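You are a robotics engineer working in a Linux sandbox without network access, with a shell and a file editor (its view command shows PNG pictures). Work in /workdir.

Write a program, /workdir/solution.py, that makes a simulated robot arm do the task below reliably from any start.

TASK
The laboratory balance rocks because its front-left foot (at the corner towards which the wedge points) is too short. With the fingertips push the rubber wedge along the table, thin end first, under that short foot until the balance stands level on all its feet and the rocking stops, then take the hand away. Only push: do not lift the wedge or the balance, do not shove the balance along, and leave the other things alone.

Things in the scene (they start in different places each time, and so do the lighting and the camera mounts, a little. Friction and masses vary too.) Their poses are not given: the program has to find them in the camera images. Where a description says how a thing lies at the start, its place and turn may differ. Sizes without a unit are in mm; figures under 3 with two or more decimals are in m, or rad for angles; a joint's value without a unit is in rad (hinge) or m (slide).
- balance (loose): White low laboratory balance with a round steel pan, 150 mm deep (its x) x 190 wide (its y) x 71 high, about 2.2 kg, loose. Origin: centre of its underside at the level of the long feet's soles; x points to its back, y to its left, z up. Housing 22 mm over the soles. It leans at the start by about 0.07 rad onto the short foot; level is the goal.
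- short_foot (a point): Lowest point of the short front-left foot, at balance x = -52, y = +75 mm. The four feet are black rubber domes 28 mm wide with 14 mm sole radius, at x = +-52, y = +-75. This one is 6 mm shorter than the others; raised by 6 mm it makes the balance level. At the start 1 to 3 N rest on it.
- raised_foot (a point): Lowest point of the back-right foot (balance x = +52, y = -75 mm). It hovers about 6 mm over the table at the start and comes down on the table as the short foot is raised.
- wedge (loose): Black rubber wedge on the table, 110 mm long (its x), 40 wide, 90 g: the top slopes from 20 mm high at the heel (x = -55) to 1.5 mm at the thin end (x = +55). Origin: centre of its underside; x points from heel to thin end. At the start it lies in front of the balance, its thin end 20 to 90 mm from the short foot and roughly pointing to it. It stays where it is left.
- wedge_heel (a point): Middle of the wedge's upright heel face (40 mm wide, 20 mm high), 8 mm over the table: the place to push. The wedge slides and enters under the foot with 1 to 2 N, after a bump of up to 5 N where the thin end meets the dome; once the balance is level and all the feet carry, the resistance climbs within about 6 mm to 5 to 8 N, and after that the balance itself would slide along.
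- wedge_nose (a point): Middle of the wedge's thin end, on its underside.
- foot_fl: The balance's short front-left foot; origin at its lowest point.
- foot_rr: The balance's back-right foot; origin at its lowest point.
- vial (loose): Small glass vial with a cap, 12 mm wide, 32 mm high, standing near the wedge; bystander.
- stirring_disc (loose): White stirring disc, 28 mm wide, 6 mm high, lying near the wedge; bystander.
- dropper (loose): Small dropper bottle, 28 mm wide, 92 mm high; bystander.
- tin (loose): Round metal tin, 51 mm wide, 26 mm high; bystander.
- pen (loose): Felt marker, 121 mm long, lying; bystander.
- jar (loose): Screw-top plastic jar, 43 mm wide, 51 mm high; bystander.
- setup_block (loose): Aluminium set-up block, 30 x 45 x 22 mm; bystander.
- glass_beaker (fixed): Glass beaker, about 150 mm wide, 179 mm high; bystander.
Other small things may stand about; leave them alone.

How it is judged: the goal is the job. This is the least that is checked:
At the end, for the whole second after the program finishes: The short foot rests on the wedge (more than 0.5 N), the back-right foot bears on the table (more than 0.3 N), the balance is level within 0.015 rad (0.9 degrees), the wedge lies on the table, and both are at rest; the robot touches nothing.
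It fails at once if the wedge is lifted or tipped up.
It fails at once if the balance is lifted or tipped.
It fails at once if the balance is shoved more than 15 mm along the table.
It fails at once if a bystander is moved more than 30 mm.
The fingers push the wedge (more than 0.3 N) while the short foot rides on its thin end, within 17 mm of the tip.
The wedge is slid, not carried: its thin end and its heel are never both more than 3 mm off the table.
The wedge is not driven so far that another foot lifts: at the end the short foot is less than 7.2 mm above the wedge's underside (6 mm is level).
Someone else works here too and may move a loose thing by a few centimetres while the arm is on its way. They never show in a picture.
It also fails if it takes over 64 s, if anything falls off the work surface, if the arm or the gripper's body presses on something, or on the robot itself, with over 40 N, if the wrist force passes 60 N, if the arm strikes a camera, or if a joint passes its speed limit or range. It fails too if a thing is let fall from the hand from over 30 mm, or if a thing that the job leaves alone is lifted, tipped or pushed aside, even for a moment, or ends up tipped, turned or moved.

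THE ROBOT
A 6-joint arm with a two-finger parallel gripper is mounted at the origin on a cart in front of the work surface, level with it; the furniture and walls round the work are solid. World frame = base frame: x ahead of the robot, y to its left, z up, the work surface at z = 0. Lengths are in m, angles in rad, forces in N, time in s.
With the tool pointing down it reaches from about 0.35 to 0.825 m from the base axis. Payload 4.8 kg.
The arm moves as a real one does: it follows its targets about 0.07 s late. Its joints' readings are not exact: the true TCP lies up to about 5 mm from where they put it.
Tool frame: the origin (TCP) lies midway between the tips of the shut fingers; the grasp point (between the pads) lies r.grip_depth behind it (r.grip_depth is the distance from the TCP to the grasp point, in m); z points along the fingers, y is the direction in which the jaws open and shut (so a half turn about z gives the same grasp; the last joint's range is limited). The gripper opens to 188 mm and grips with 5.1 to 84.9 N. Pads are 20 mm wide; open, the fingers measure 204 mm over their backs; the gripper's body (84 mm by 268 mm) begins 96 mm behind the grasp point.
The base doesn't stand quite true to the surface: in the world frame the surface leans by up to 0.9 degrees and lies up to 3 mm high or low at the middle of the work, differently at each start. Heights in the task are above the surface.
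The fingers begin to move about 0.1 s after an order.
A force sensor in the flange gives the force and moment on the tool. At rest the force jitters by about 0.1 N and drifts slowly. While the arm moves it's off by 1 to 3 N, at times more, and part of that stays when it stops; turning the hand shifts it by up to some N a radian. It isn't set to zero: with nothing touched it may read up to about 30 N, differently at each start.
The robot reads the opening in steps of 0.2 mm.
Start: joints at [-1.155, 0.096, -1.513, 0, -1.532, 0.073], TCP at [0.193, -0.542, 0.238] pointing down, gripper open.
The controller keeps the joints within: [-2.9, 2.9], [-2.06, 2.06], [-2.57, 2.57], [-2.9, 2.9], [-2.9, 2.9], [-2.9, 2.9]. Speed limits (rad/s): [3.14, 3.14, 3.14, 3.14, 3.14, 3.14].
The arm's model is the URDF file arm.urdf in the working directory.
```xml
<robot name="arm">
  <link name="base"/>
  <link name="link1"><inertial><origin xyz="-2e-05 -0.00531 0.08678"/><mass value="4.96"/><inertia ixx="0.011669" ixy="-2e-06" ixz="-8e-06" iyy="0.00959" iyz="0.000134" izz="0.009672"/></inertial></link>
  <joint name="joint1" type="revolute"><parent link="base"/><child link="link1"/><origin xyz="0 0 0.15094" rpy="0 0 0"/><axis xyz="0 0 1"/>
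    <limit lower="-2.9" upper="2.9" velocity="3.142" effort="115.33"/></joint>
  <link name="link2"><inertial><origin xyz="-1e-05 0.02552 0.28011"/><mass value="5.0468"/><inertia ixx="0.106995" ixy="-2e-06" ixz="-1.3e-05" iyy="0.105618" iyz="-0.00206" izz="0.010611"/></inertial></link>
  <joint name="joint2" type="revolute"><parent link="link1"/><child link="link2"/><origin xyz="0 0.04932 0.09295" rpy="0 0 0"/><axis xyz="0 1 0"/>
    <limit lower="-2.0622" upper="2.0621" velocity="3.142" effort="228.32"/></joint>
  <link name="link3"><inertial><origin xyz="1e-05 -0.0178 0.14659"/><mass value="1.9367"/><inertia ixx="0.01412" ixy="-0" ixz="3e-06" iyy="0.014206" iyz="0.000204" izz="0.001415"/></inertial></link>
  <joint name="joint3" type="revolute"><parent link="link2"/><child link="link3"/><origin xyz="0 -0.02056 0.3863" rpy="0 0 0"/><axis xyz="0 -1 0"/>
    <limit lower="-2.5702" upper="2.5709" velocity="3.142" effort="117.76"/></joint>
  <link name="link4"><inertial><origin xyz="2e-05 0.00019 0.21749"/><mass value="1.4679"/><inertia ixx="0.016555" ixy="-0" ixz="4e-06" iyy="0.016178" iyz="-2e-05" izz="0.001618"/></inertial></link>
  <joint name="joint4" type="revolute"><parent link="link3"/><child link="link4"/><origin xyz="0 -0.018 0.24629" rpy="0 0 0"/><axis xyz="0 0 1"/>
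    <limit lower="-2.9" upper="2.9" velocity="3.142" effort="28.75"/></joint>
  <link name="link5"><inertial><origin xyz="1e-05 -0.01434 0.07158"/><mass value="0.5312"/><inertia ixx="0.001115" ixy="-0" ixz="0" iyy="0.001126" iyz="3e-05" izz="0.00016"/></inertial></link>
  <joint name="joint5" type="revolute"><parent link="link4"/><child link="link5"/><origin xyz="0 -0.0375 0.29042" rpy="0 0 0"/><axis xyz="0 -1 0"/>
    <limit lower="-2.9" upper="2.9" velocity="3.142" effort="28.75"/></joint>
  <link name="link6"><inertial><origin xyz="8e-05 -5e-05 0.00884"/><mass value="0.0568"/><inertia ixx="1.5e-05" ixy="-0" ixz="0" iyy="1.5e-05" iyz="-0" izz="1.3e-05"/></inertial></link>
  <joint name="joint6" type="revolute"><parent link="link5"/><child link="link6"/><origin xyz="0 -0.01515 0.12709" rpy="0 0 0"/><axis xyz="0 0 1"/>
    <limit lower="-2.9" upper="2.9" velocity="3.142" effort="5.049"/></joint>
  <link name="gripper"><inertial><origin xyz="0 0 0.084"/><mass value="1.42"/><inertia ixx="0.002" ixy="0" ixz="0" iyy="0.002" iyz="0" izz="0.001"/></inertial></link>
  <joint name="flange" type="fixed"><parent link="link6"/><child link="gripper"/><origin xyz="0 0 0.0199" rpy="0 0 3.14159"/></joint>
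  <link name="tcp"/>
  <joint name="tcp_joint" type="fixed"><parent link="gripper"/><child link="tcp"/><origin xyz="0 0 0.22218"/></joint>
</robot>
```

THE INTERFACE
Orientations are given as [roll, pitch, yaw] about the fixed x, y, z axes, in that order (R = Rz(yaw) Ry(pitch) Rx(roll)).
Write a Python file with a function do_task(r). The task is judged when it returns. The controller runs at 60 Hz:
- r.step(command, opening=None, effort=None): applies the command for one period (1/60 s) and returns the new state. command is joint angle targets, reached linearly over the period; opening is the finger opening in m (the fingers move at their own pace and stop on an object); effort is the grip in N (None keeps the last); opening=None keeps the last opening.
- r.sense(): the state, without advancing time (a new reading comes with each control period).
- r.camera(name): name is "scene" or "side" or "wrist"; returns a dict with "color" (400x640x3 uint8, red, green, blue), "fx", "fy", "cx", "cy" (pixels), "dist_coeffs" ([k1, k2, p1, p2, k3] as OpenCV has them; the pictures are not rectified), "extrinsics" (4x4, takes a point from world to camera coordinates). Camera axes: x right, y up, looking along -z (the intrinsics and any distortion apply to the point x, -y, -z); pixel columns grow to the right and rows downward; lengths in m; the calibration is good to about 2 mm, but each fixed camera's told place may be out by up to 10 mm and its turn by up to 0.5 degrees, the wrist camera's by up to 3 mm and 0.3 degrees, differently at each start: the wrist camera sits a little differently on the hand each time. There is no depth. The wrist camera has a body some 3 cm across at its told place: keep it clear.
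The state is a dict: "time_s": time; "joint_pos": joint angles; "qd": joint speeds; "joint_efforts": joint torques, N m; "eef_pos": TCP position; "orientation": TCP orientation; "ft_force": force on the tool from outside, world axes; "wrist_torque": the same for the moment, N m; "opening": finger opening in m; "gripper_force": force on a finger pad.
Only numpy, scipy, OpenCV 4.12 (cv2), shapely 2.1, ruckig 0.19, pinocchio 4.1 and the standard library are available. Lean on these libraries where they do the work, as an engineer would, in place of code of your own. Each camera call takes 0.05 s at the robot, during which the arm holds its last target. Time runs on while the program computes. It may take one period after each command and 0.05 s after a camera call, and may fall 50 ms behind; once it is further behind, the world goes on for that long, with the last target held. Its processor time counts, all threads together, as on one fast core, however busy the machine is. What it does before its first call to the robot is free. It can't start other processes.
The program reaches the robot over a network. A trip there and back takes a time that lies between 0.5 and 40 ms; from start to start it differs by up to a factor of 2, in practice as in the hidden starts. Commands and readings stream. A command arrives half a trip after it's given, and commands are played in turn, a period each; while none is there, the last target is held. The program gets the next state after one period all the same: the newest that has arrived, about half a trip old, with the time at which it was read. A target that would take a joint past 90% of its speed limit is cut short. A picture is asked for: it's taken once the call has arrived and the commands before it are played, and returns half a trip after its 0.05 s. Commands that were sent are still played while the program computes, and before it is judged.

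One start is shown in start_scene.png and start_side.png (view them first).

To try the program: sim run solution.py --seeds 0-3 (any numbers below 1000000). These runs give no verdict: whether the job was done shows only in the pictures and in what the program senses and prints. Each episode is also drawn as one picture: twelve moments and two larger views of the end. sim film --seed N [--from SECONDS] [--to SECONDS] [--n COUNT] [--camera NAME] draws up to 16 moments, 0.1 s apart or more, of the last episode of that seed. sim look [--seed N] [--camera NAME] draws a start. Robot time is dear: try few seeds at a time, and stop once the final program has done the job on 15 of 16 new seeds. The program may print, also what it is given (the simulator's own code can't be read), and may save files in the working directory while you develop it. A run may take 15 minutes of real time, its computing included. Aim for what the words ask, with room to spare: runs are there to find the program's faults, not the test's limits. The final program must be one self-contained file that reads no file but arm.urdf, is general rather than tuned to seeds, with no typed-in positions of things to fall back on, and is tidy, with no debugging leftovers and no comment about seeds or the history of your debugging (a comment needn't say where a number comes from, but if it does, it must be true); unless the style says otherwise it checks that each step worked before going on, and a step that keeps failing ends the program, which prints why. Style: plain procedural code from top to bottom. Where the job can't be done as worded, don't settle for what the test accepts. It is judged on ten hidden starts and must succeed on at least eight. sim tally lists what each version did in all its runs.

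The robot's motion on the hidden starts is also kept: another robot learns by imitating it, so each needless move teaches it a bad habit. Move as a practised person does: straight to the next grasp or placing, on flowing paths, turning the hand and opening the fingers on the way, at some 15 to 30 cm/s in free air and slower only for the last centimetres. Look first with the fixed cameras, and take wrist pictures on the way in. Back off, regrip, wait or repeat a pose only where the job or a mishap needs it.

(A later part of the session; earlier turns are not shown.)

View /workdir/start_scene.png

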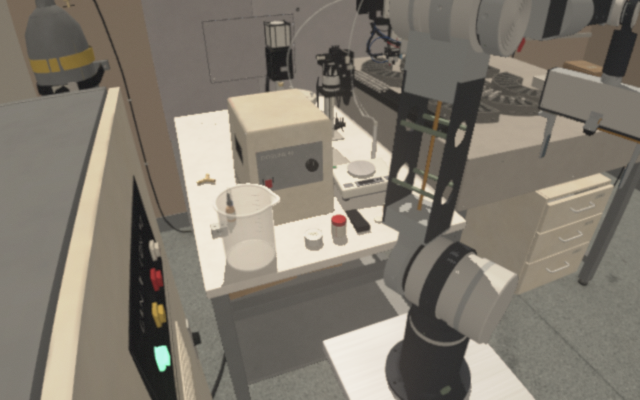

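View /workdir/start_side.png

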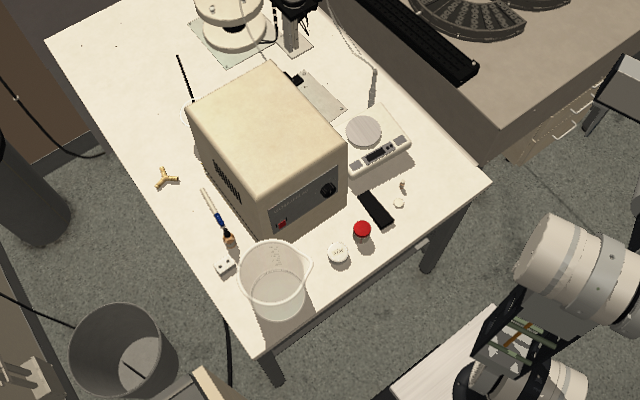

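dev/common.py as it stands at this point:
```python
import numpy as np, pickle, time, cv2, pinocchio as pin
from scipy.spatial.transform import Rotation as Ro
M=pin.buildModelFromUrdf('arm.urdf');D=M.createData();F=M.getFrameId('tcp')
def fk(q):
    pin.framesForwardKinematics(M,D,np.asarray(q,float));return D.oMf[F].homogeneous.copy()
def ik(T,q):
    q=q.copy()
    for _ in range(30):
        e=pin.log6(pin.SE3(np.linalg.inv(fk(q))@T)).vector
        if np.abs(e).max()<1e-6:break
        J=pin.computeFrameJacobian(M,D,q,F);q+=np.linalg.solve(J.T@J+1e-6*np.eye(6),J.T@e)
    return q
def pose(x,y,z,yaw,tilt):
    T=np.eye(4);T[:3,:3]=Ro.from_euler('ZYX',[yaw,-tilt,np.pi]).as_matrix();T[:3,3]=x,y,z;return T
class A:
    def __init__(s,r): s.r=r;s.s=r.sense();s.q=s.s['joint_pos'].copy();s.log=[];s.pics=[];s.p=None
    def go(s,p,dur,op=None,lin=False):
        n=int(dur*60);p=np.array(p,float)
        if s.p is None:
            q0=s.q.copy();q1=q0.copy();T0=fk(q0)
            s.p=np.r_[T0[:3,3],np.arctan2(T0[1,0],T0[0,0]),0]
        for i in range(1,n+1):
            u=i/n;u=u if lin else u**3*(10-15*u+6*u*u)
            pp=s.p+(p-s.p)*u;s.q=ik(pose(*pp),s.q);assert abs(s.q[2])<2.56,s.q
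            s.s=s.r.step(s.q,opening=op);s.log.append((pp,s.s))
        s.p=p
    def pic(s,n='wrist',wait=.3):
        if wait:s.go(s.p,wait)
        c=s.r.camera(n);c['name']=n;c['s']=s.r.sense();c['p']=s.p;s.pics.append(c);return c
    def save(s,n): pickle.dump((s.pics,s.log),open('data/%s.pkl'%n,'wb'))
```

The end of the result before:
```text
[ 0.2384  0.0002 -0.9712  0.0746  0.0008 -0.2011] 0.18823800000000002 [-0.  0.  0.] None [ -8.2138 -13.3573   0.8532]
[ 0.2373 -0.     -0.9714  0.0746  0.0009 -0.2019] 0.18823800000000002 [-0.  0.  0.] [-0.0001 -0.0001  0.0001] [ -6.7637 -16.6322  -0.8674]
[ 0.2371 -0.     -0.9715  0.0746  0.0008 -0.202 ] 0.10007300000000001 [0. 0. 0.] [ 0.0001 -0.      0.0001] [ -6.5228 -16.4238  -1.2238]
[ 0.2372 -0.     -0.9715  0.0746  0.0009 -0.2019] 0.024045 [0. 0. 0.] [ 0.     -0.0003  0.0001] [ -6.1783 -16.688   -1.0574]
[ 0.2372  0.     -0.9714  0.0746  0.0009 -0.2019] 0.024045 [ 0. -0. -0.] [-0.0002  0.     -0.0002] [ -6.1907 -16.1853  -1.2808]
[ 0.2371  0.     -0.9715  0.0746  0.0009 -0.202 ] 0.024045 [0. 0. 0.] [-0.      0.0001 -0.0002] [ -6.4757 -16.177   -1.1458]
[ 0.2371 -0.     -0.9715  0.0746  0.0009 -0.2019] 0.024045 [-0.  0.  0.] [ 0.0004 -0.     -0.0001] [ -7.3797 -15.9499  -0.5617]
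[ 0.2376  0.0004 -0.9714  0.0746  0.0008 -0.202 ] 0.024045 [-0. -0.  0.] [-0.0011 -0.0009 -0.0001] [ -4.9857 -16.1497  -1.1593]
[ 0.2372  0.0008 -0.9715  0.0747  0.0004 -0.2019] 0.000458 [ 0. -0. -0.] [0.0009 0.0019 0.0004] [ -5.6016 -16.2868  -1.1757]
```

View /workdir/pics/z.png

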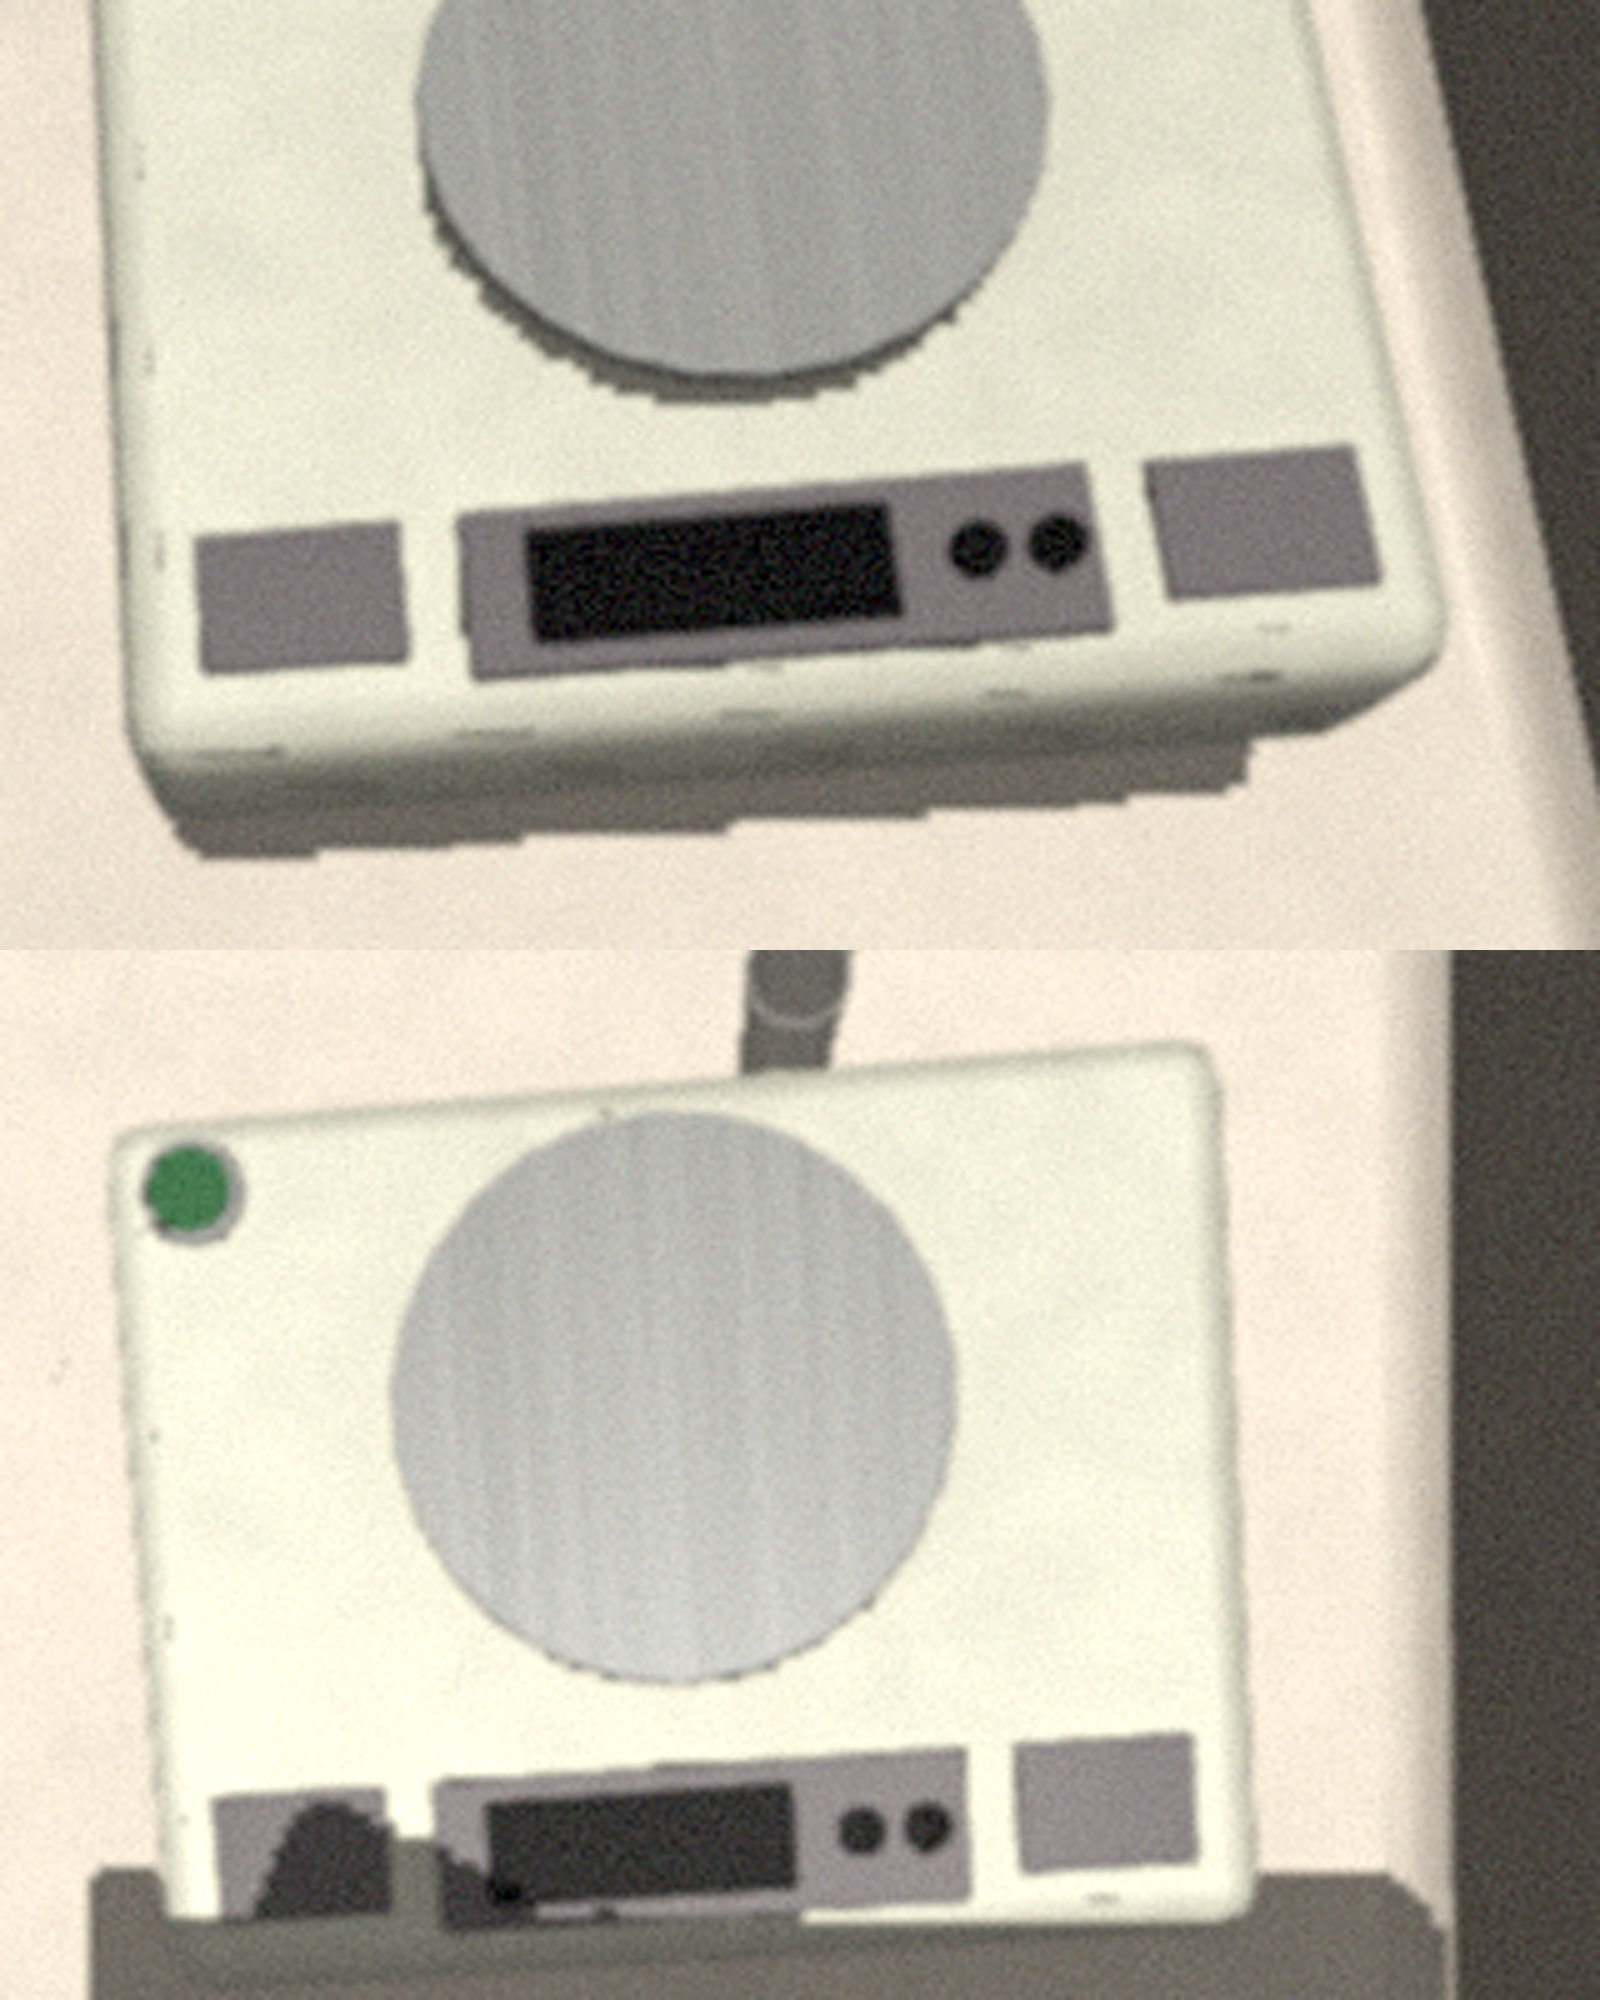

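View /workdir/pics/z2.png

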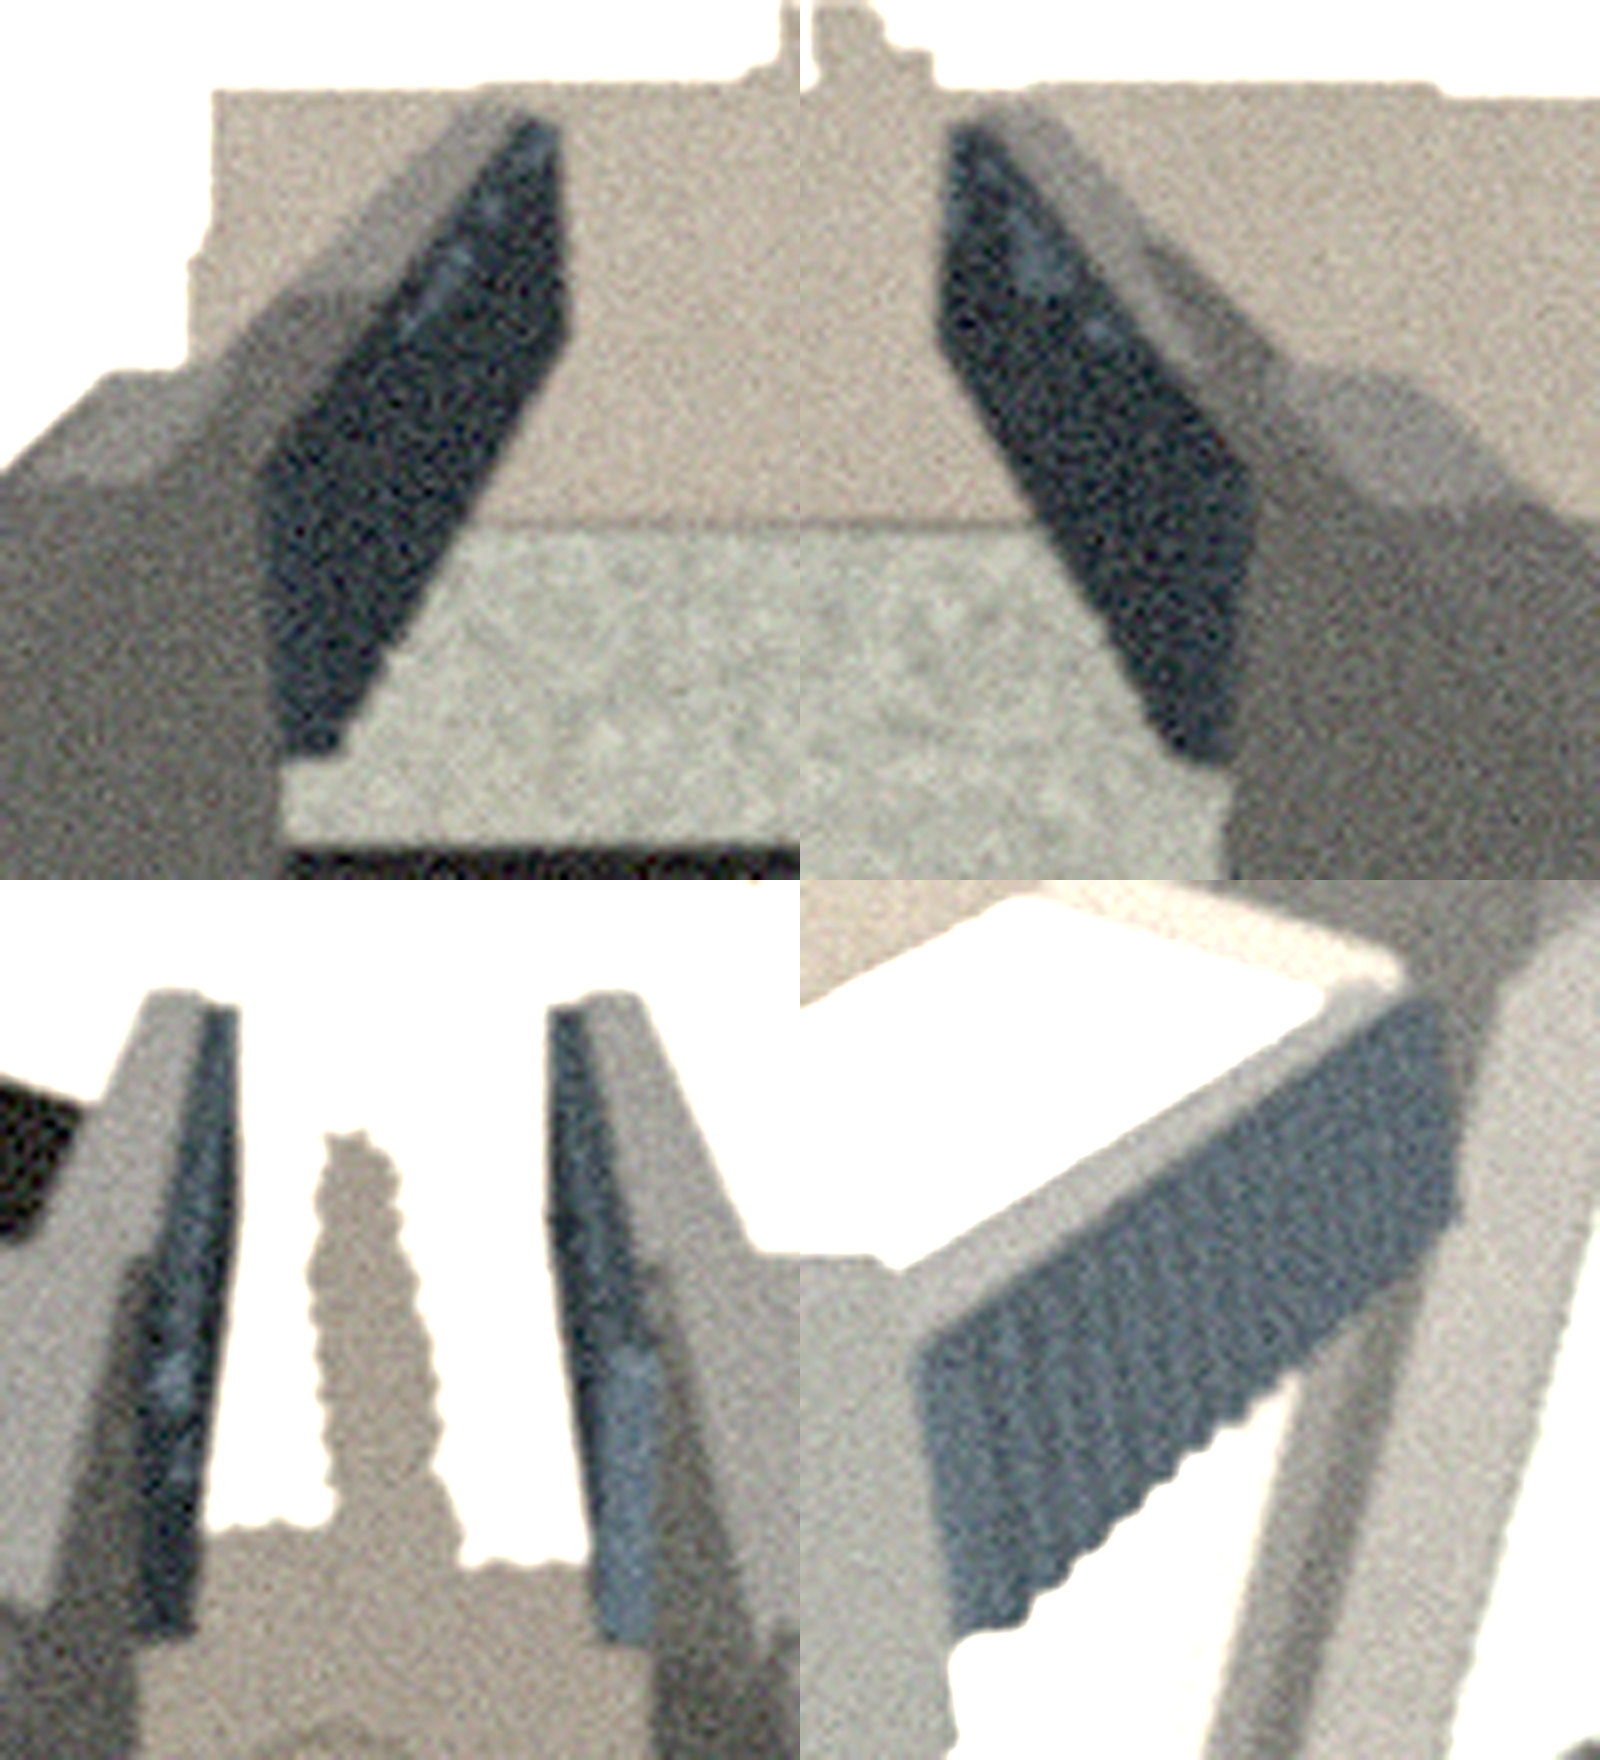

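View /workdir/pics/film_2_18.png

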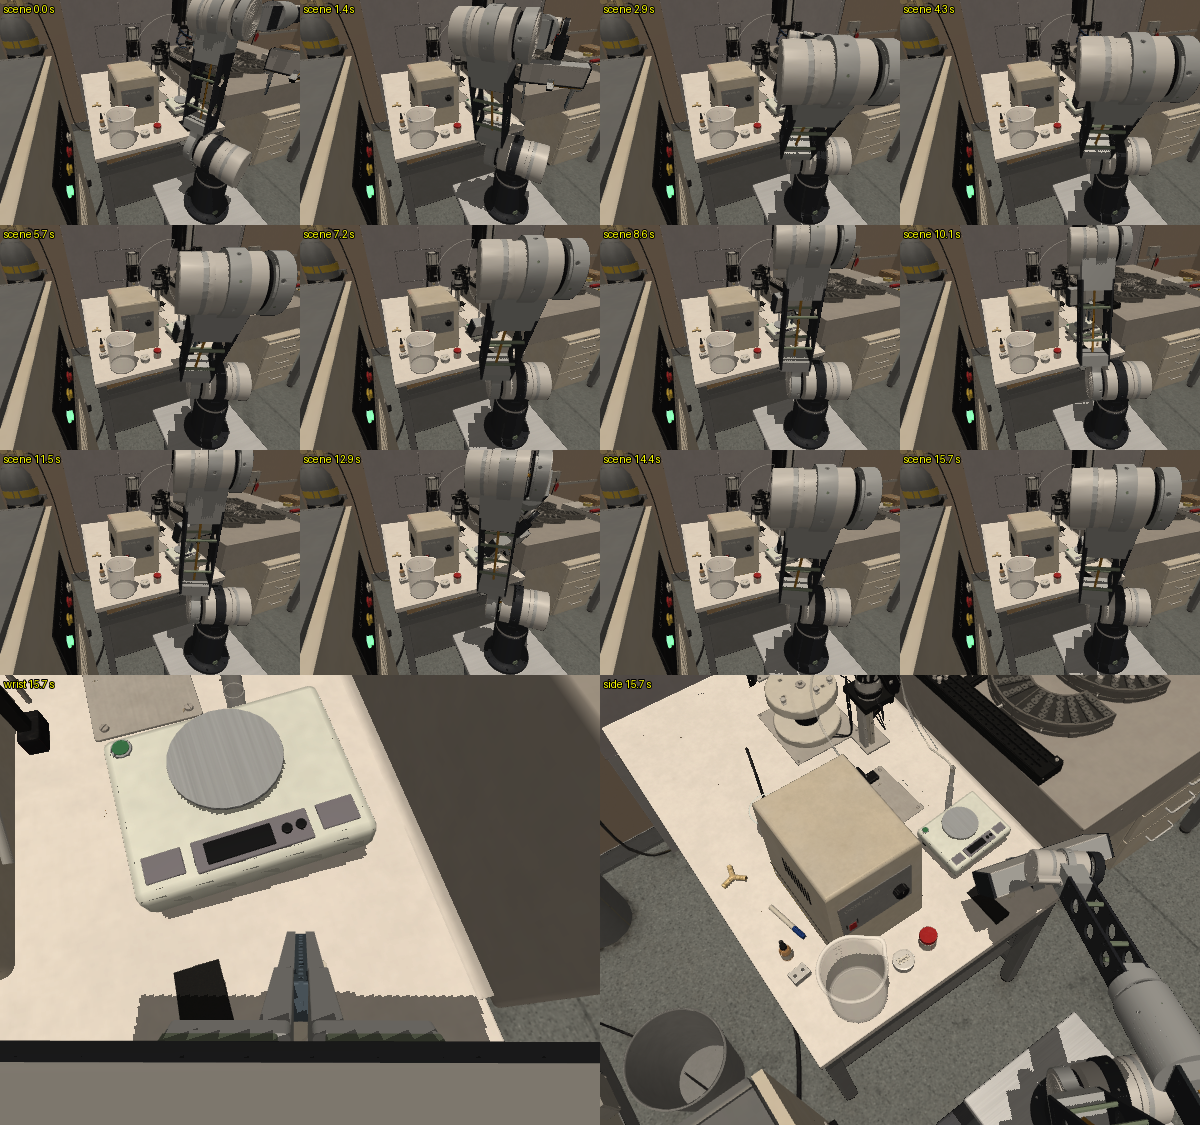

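```bash
cd /workdir; cat > dev/model.py <<'E'
import sys;sys.path.insert(0,'dev');from common import *
from scipy.optimize import least_squares
from scipy.ndimage import map_coordinates
np.set_printoptions(precision=4,suppress=True,linewidth=150)
P,L=pickle.load(open('data/p1.pkl','rb'))
def proj(c,X,E=None):
    E=c['extrinsics'] if E is None else E
    p=X@E[:3,:3].T+E[:3,3];x=p[...,0]/-p[...,2];y=p[...,1]/p[...,2];f=1+c['dist_coeffs'][0]*(x*x+y*y)
    return np.stack([x*f*c['fx']+c['cx'],y*f*c['fy']+c['cy']],-1)
def tri(obs):
    r=least_squares(lambda X:np.concatenate([proj(P[i],X)-u for i,u in obs]),[.6,-.2,.05]);return r.x,np.abs(r.fun).max()
def z5(u,v):return(5,np.array([260+(u+.5)/5-.5,(v+.5)/5-.5]))
def z8(u,v):return(8,np.array([190+(u+.5)/5-.5,20+(v-950+.5)/5-.5]))
if __name__=='__main__':
  for a,b in [((193,537),(212,1797)),((400,520),(386,1787)),((456,514),(434,1781)),((1087,461),(967,1746)),((1115,630),(972,1897)),((526,529),(486,1803)),((888,502),(792,1782)),((903,614),(797,1886)),((1143,461),(1014,1743)),((1354,443),(1193,1732)),((1383,582),(1198,1862)),((1168,602),(1021,1874)),((978,549),(862,1831)),((1057,543),(929,1827))]:
    print(tri([z5(*a),z8(*b)]))
  print('instr corner',tri([(2,[196,88]),(3,[175,98]),(4,[148,72]),(5,[156,187])]))
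  print('cabinet low corner',tri([(2,[521,193]),(3,[559,220]),(4,[607,215])]))
  cv2.imwrite('pics/z.png',np.vstack([np.hstack([cv2.resize(np.clip(P[i]['color'][...,::-1]*k,0,255).astype('uint8'),None,fx=1.5,fy=1.5) for i,k in r]) for r in (((2,1.6),(4,1.6)),((6,1.),(7,1.)))]))
E
python3 dev/model.py
```

View /workdir/pics/z.png

```text
(array([ 0.5989, -0.1566,  0.0593]), np.float64(0.363394740433705))
(array([ 0.6005, -0.1867,  0.0611]), np.float64(0.414502522271448))
(array([ 0.6016, -0.1948,  0.061 ]), np.float64(0.4300293112707436))
(array([ 0.6072, -0.285 ,  0.0657]), np.float64(0.4002426721466463))
(array([ 0.5817, -0.2865,  0.0631]), np.float64(0.07479796817017359))
(array([ 0.5975, -0.2043,  0.0636]), np.float64(0.07904741394867187))
(array([ 0.601 , -0.2559,  0.065 ]), np.float64(0.09422774697748082))
(array([ 0.5836, -0.2567,  0.0641]), np.float64(0.23856656151178868))
(array([ 0.6076, -0.2932,  0.0652]), np.float64(0.1729140181080311))
(array([ 0.6093, -0.3227,  0.0669]), np.float64(0.2024294840492189))
(array([ 0.5877, -0.3237,  0.0656]), np.float64(0.2850799754291984))
(array([ 0.5857, -0.2945,  0.0636]), np.float64(0.35670097109237986))
(array([ 0.5928, -0.2674,  0.066 ]), np.float64(0.1808413101149995))
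(array([ 0.5935, -0.2785,  0.0663]), np.float64(0.26670433163150165))
instr corner (array([ 0.5528, -0.0381,  0.0169]), np.float64(1.4898155996641833))
cabinet low corner (array([ 0.4401, -0.393 ,  0.0103]), np.float64(0.805844908298468))
```

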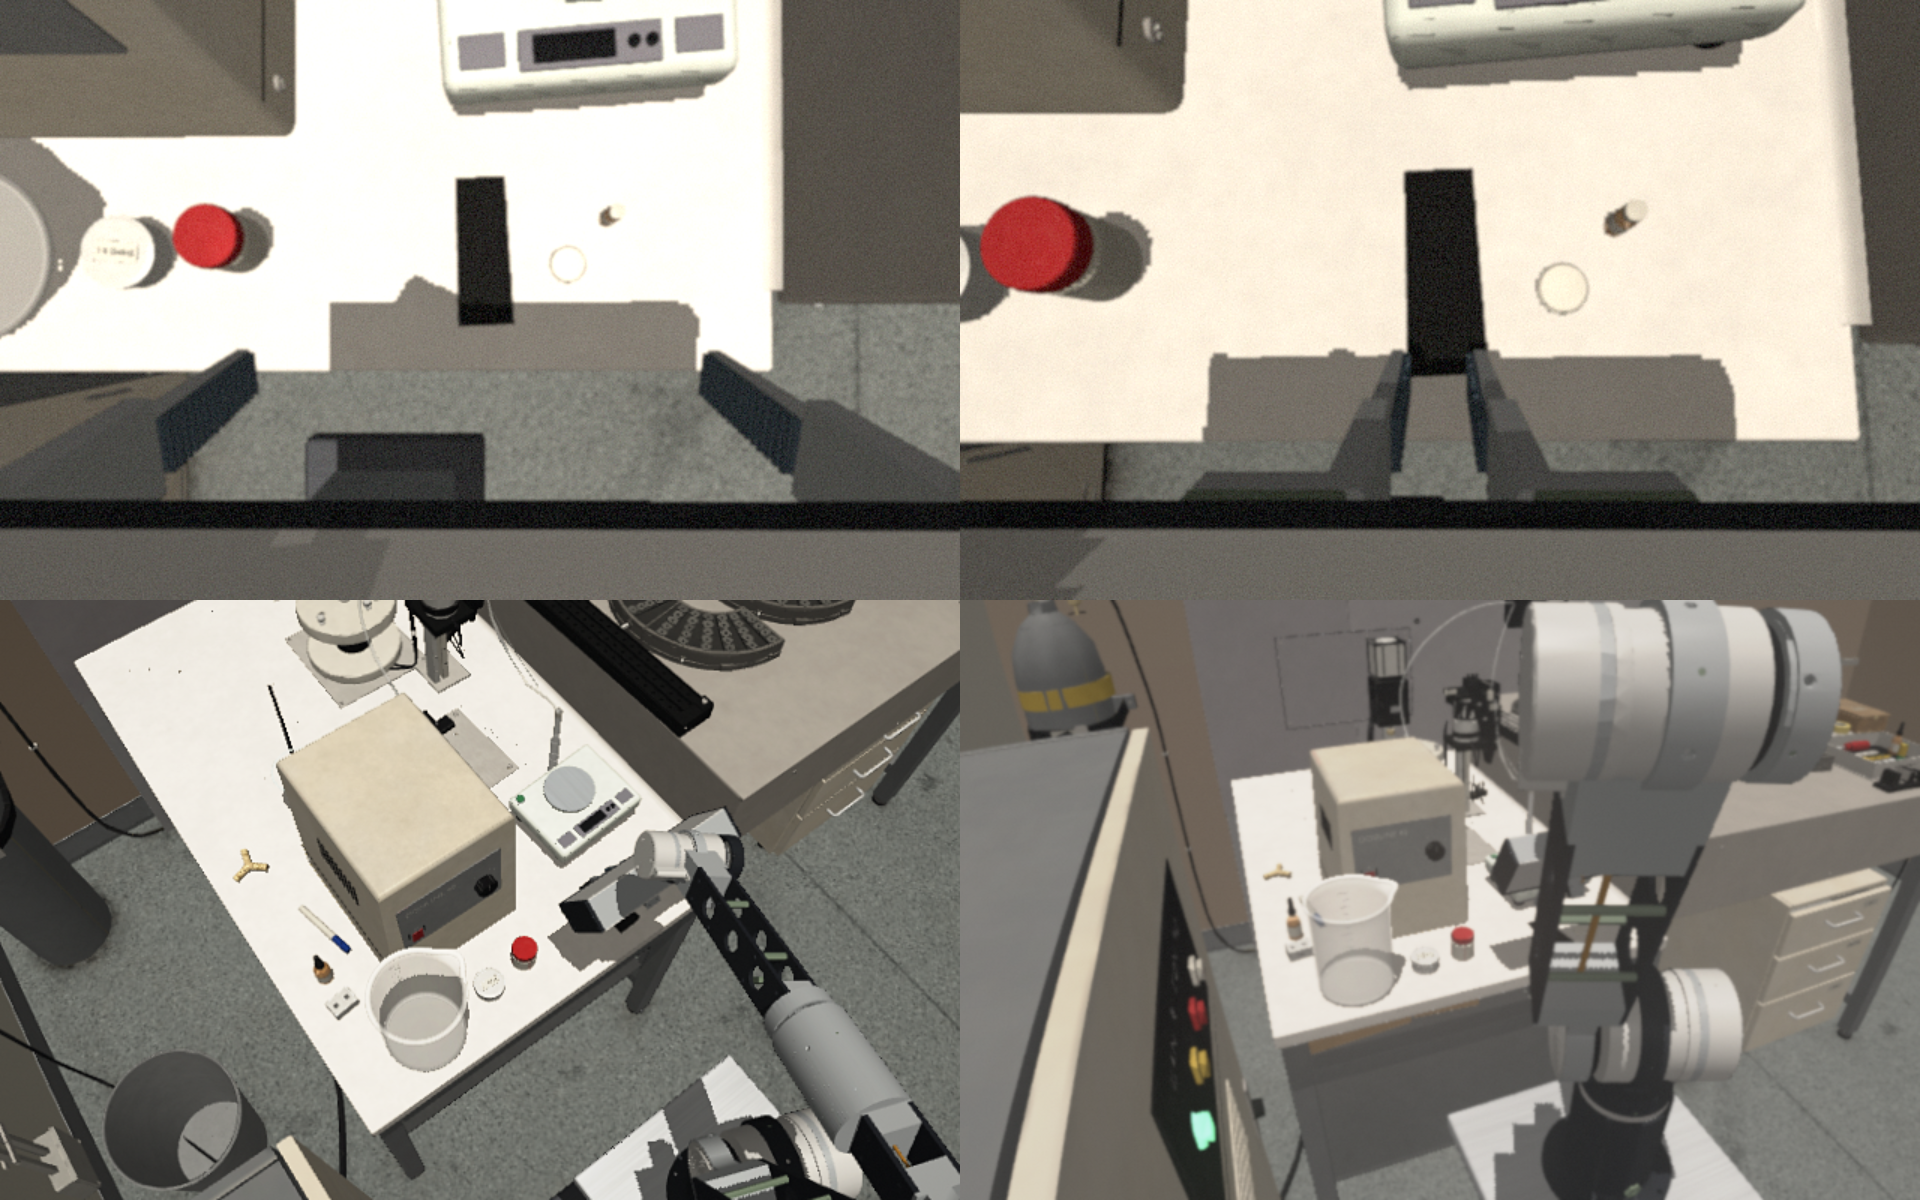

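```bash
cd /workdir; cat > dev/model2.py <<'E'
import sys;sys.path.insert(0,'dev');from model import *
def rect(x0,x1,y0,y1,z,n=8):
    c=np.array([[x0,y0,z],[x1,y0,z],[x1,y1,z],[x0,y1,z]]);N=np.array([[0,-1,0],[1,0,0],[0,1,0],[-1,0,0.]])
    t=np.linspace(.15,.85,n)[:,None]
    return np.vstack([c[i]+(c[(i+1)%4]-c[i])*t for i in range(4)]),np.repeat(N,n,0)
def circ(x,y,z,R,a):
    N=np.c_[np.cos(a),np.sin(a),0*a];return [x,y,z]+R*N,N
names='zp xk0 xk1 yk0 yk1 xb0 xb1 yb xd0 xd1 yd0 yd1 zd px R gx gy gz gr'.split()
m0=np.array([62,-65,-43,53,83,-67,-41,45,-63,-45,-16,36,63,15,45,60,80,64,6.])
def model(m):
    zp,xk0,xk1,yk0,yk1,xb0,xb1,yb,xd0,xd1,yd0,yd1,zd,px,R,gx,gy,gz,gr=m/1000
    A=[rect(xk0,xk1,yk0,yk1,zp),rect(xk0,xk1,-yk1,-yk0,zp),rect(xb0,xb1,-yb,yb,zp),rect(xd0,xd1,yd0,yd1,zd),circ(px,0,.071,R,np.linspace(-2,2,30))]
    return np.vstack([a[0] for a in A]),np.vstack([a[1] for a in A])
def TT(p):
    T=np.eye(4);T[:3,:3]=Ro.from_euler('ZYX',p[3:6]).as_matrix();T[:3,3]=p[:3];return T
def tr(T,X):return X@T[:3,:3].T+T[:3,3]
def meas(c,T,X,N,E,k):
    g=cv2.GaussianBlur(c['color'].astype('f').mean(2),(0,0),.6)
    u=proj(c,tr(T,X),E);t=proj(c,tr(T,X+1e-3*np.cross([0,0,1],N)),E)-u;n=np.c_[-t[:,1],t[:,0]];n/=np.linalg.norm(n,axis=1)[:,None]
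    n*=np.sign(((proj(c,tr(T,X+1e-3*N),E)-u)*n).sum(1))[:,None]
    s=np.arange(-k,k+.01,.25);S=u[:,None]+s[:,None]*n[:,None]
    f=lambda S:map_coordinates(g,[S[...,1],S[...,0]],order=3,mode='nearest')
    G=f(S+.5*n[:,None])-f(S-.5*n[:,None]);i=G.argmax(1);ok=(G.max(1)>5)&(i>0)&(i<len(s)-1)&(u[:,1]>4)&(u[:,1]<228)
    return u+s[i][:,None]*n,n,ok
V=[2,3,5,8,10,11]
x=np.r_[.646,-.236,0,.06,-.05,-.04,np.zeros(6),m0]
def Es(x):return [TT(x[6:12])@P[i]['extrinsics'] for i in V]
for k in (6,4,3,2,2):
    X,N=model(x[12:]);Ms=[meas(P[i],TT(x),X,N,E,k) for i,E in zip(V,Es(x))]
    def res(x):
        X,N=model(x[12:]);W=tr(TT(x),X)
        return np.concatenate([((proj(P[i],W,E)-u)*n).sum(1)[ok] for i,E,(u,n,ok) in zip(V,Es(x),Ms)]+[x[6:9]/.002,x[9:12]/.004,(x[12:]-m0)*.01])
    r=least_squares(res,x,loss='soft_l1',f_scale=.2,x_scale='jac');x=r.x;print(np.median(np.abs(r.fun)),len(r.fun))
print(x[:6],x[6:12]);print(dict(zip(names,x[12:].round(2))))
O=[]
for i in (4,5,8,10):
    E=TT(x[6:12])@P[i]['extrinsics'];im=cv2.resize(np.clip(P[i]['color'][...,::-1]*1.5,0,255).astype('uint8'),None,fx=3,fy=3,interpolation=cv2.INTER_CUBIC)
    def dr(X,col):
        for u in proj(P[i],tr(TT(x),X),E):cv2.circle(im,tuple(((u+.5)*3-.5).round().astype(int)),1,col,-1)
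    dr(model(x[12:])[0],(0,0,255))
    for z,col in((.022,(255,0,0)),(.056,(0,160,0))):dr(rect(-.075,.075,-.095,.095,z,30)[0],col)
    for y,z in((.075,.02),(-.075,.014)):dr(circ(-.052,y,z,.014,np.linspace(0,6.28,30))[0],(255,0,255))
    O.append(im[:700,{4:800,5:780,8:560,10:750}[i]:][:,:950])
cv2.imwrite('pics/z.png',np.vstack([np.hstack(O[:2]),np.hstack(O[2:])]))
E
python3 dev/model2.py
```

View /workdir/pics/z.png

```text
0.24170349646293307 575
0.2548634876242178 850
0.2549308466657708 870
0.251972322552815 867
0.2492369656152063 865
[ 0.6552 -0.2407 -0.0011  0.0697 -0.0941 -0.0363] [-0.006  -0.002   0.0042 -0.0035 -0.0129 -0.0055]
{'zp': np.float64(66.78), 'xk0': np.float64(-63.29), 'xk1': np.float64(-41.47), 'yk0': np.float64(52.86), 'yk1': np.float64(82.74), 'xb0': np.float64(-67.37), 'xb1': np.float64(-41.08), 'yb': np.float64(45.13), 'xd0': np.float64(-67.94), 'xd1': np.float64(-45.53), 'yd0': np.float64(-15.75), 'yd1': np.float64(35.49), 'zd': np.float64(68.28), 'px': np.float64(17.56), 'R': np.float64(46.22), 'gx': np.float64(60.0), 'gy': np.float64(80.0), 'gz': np.float64(64.0), 'gr': np.float64(6.0)}
```

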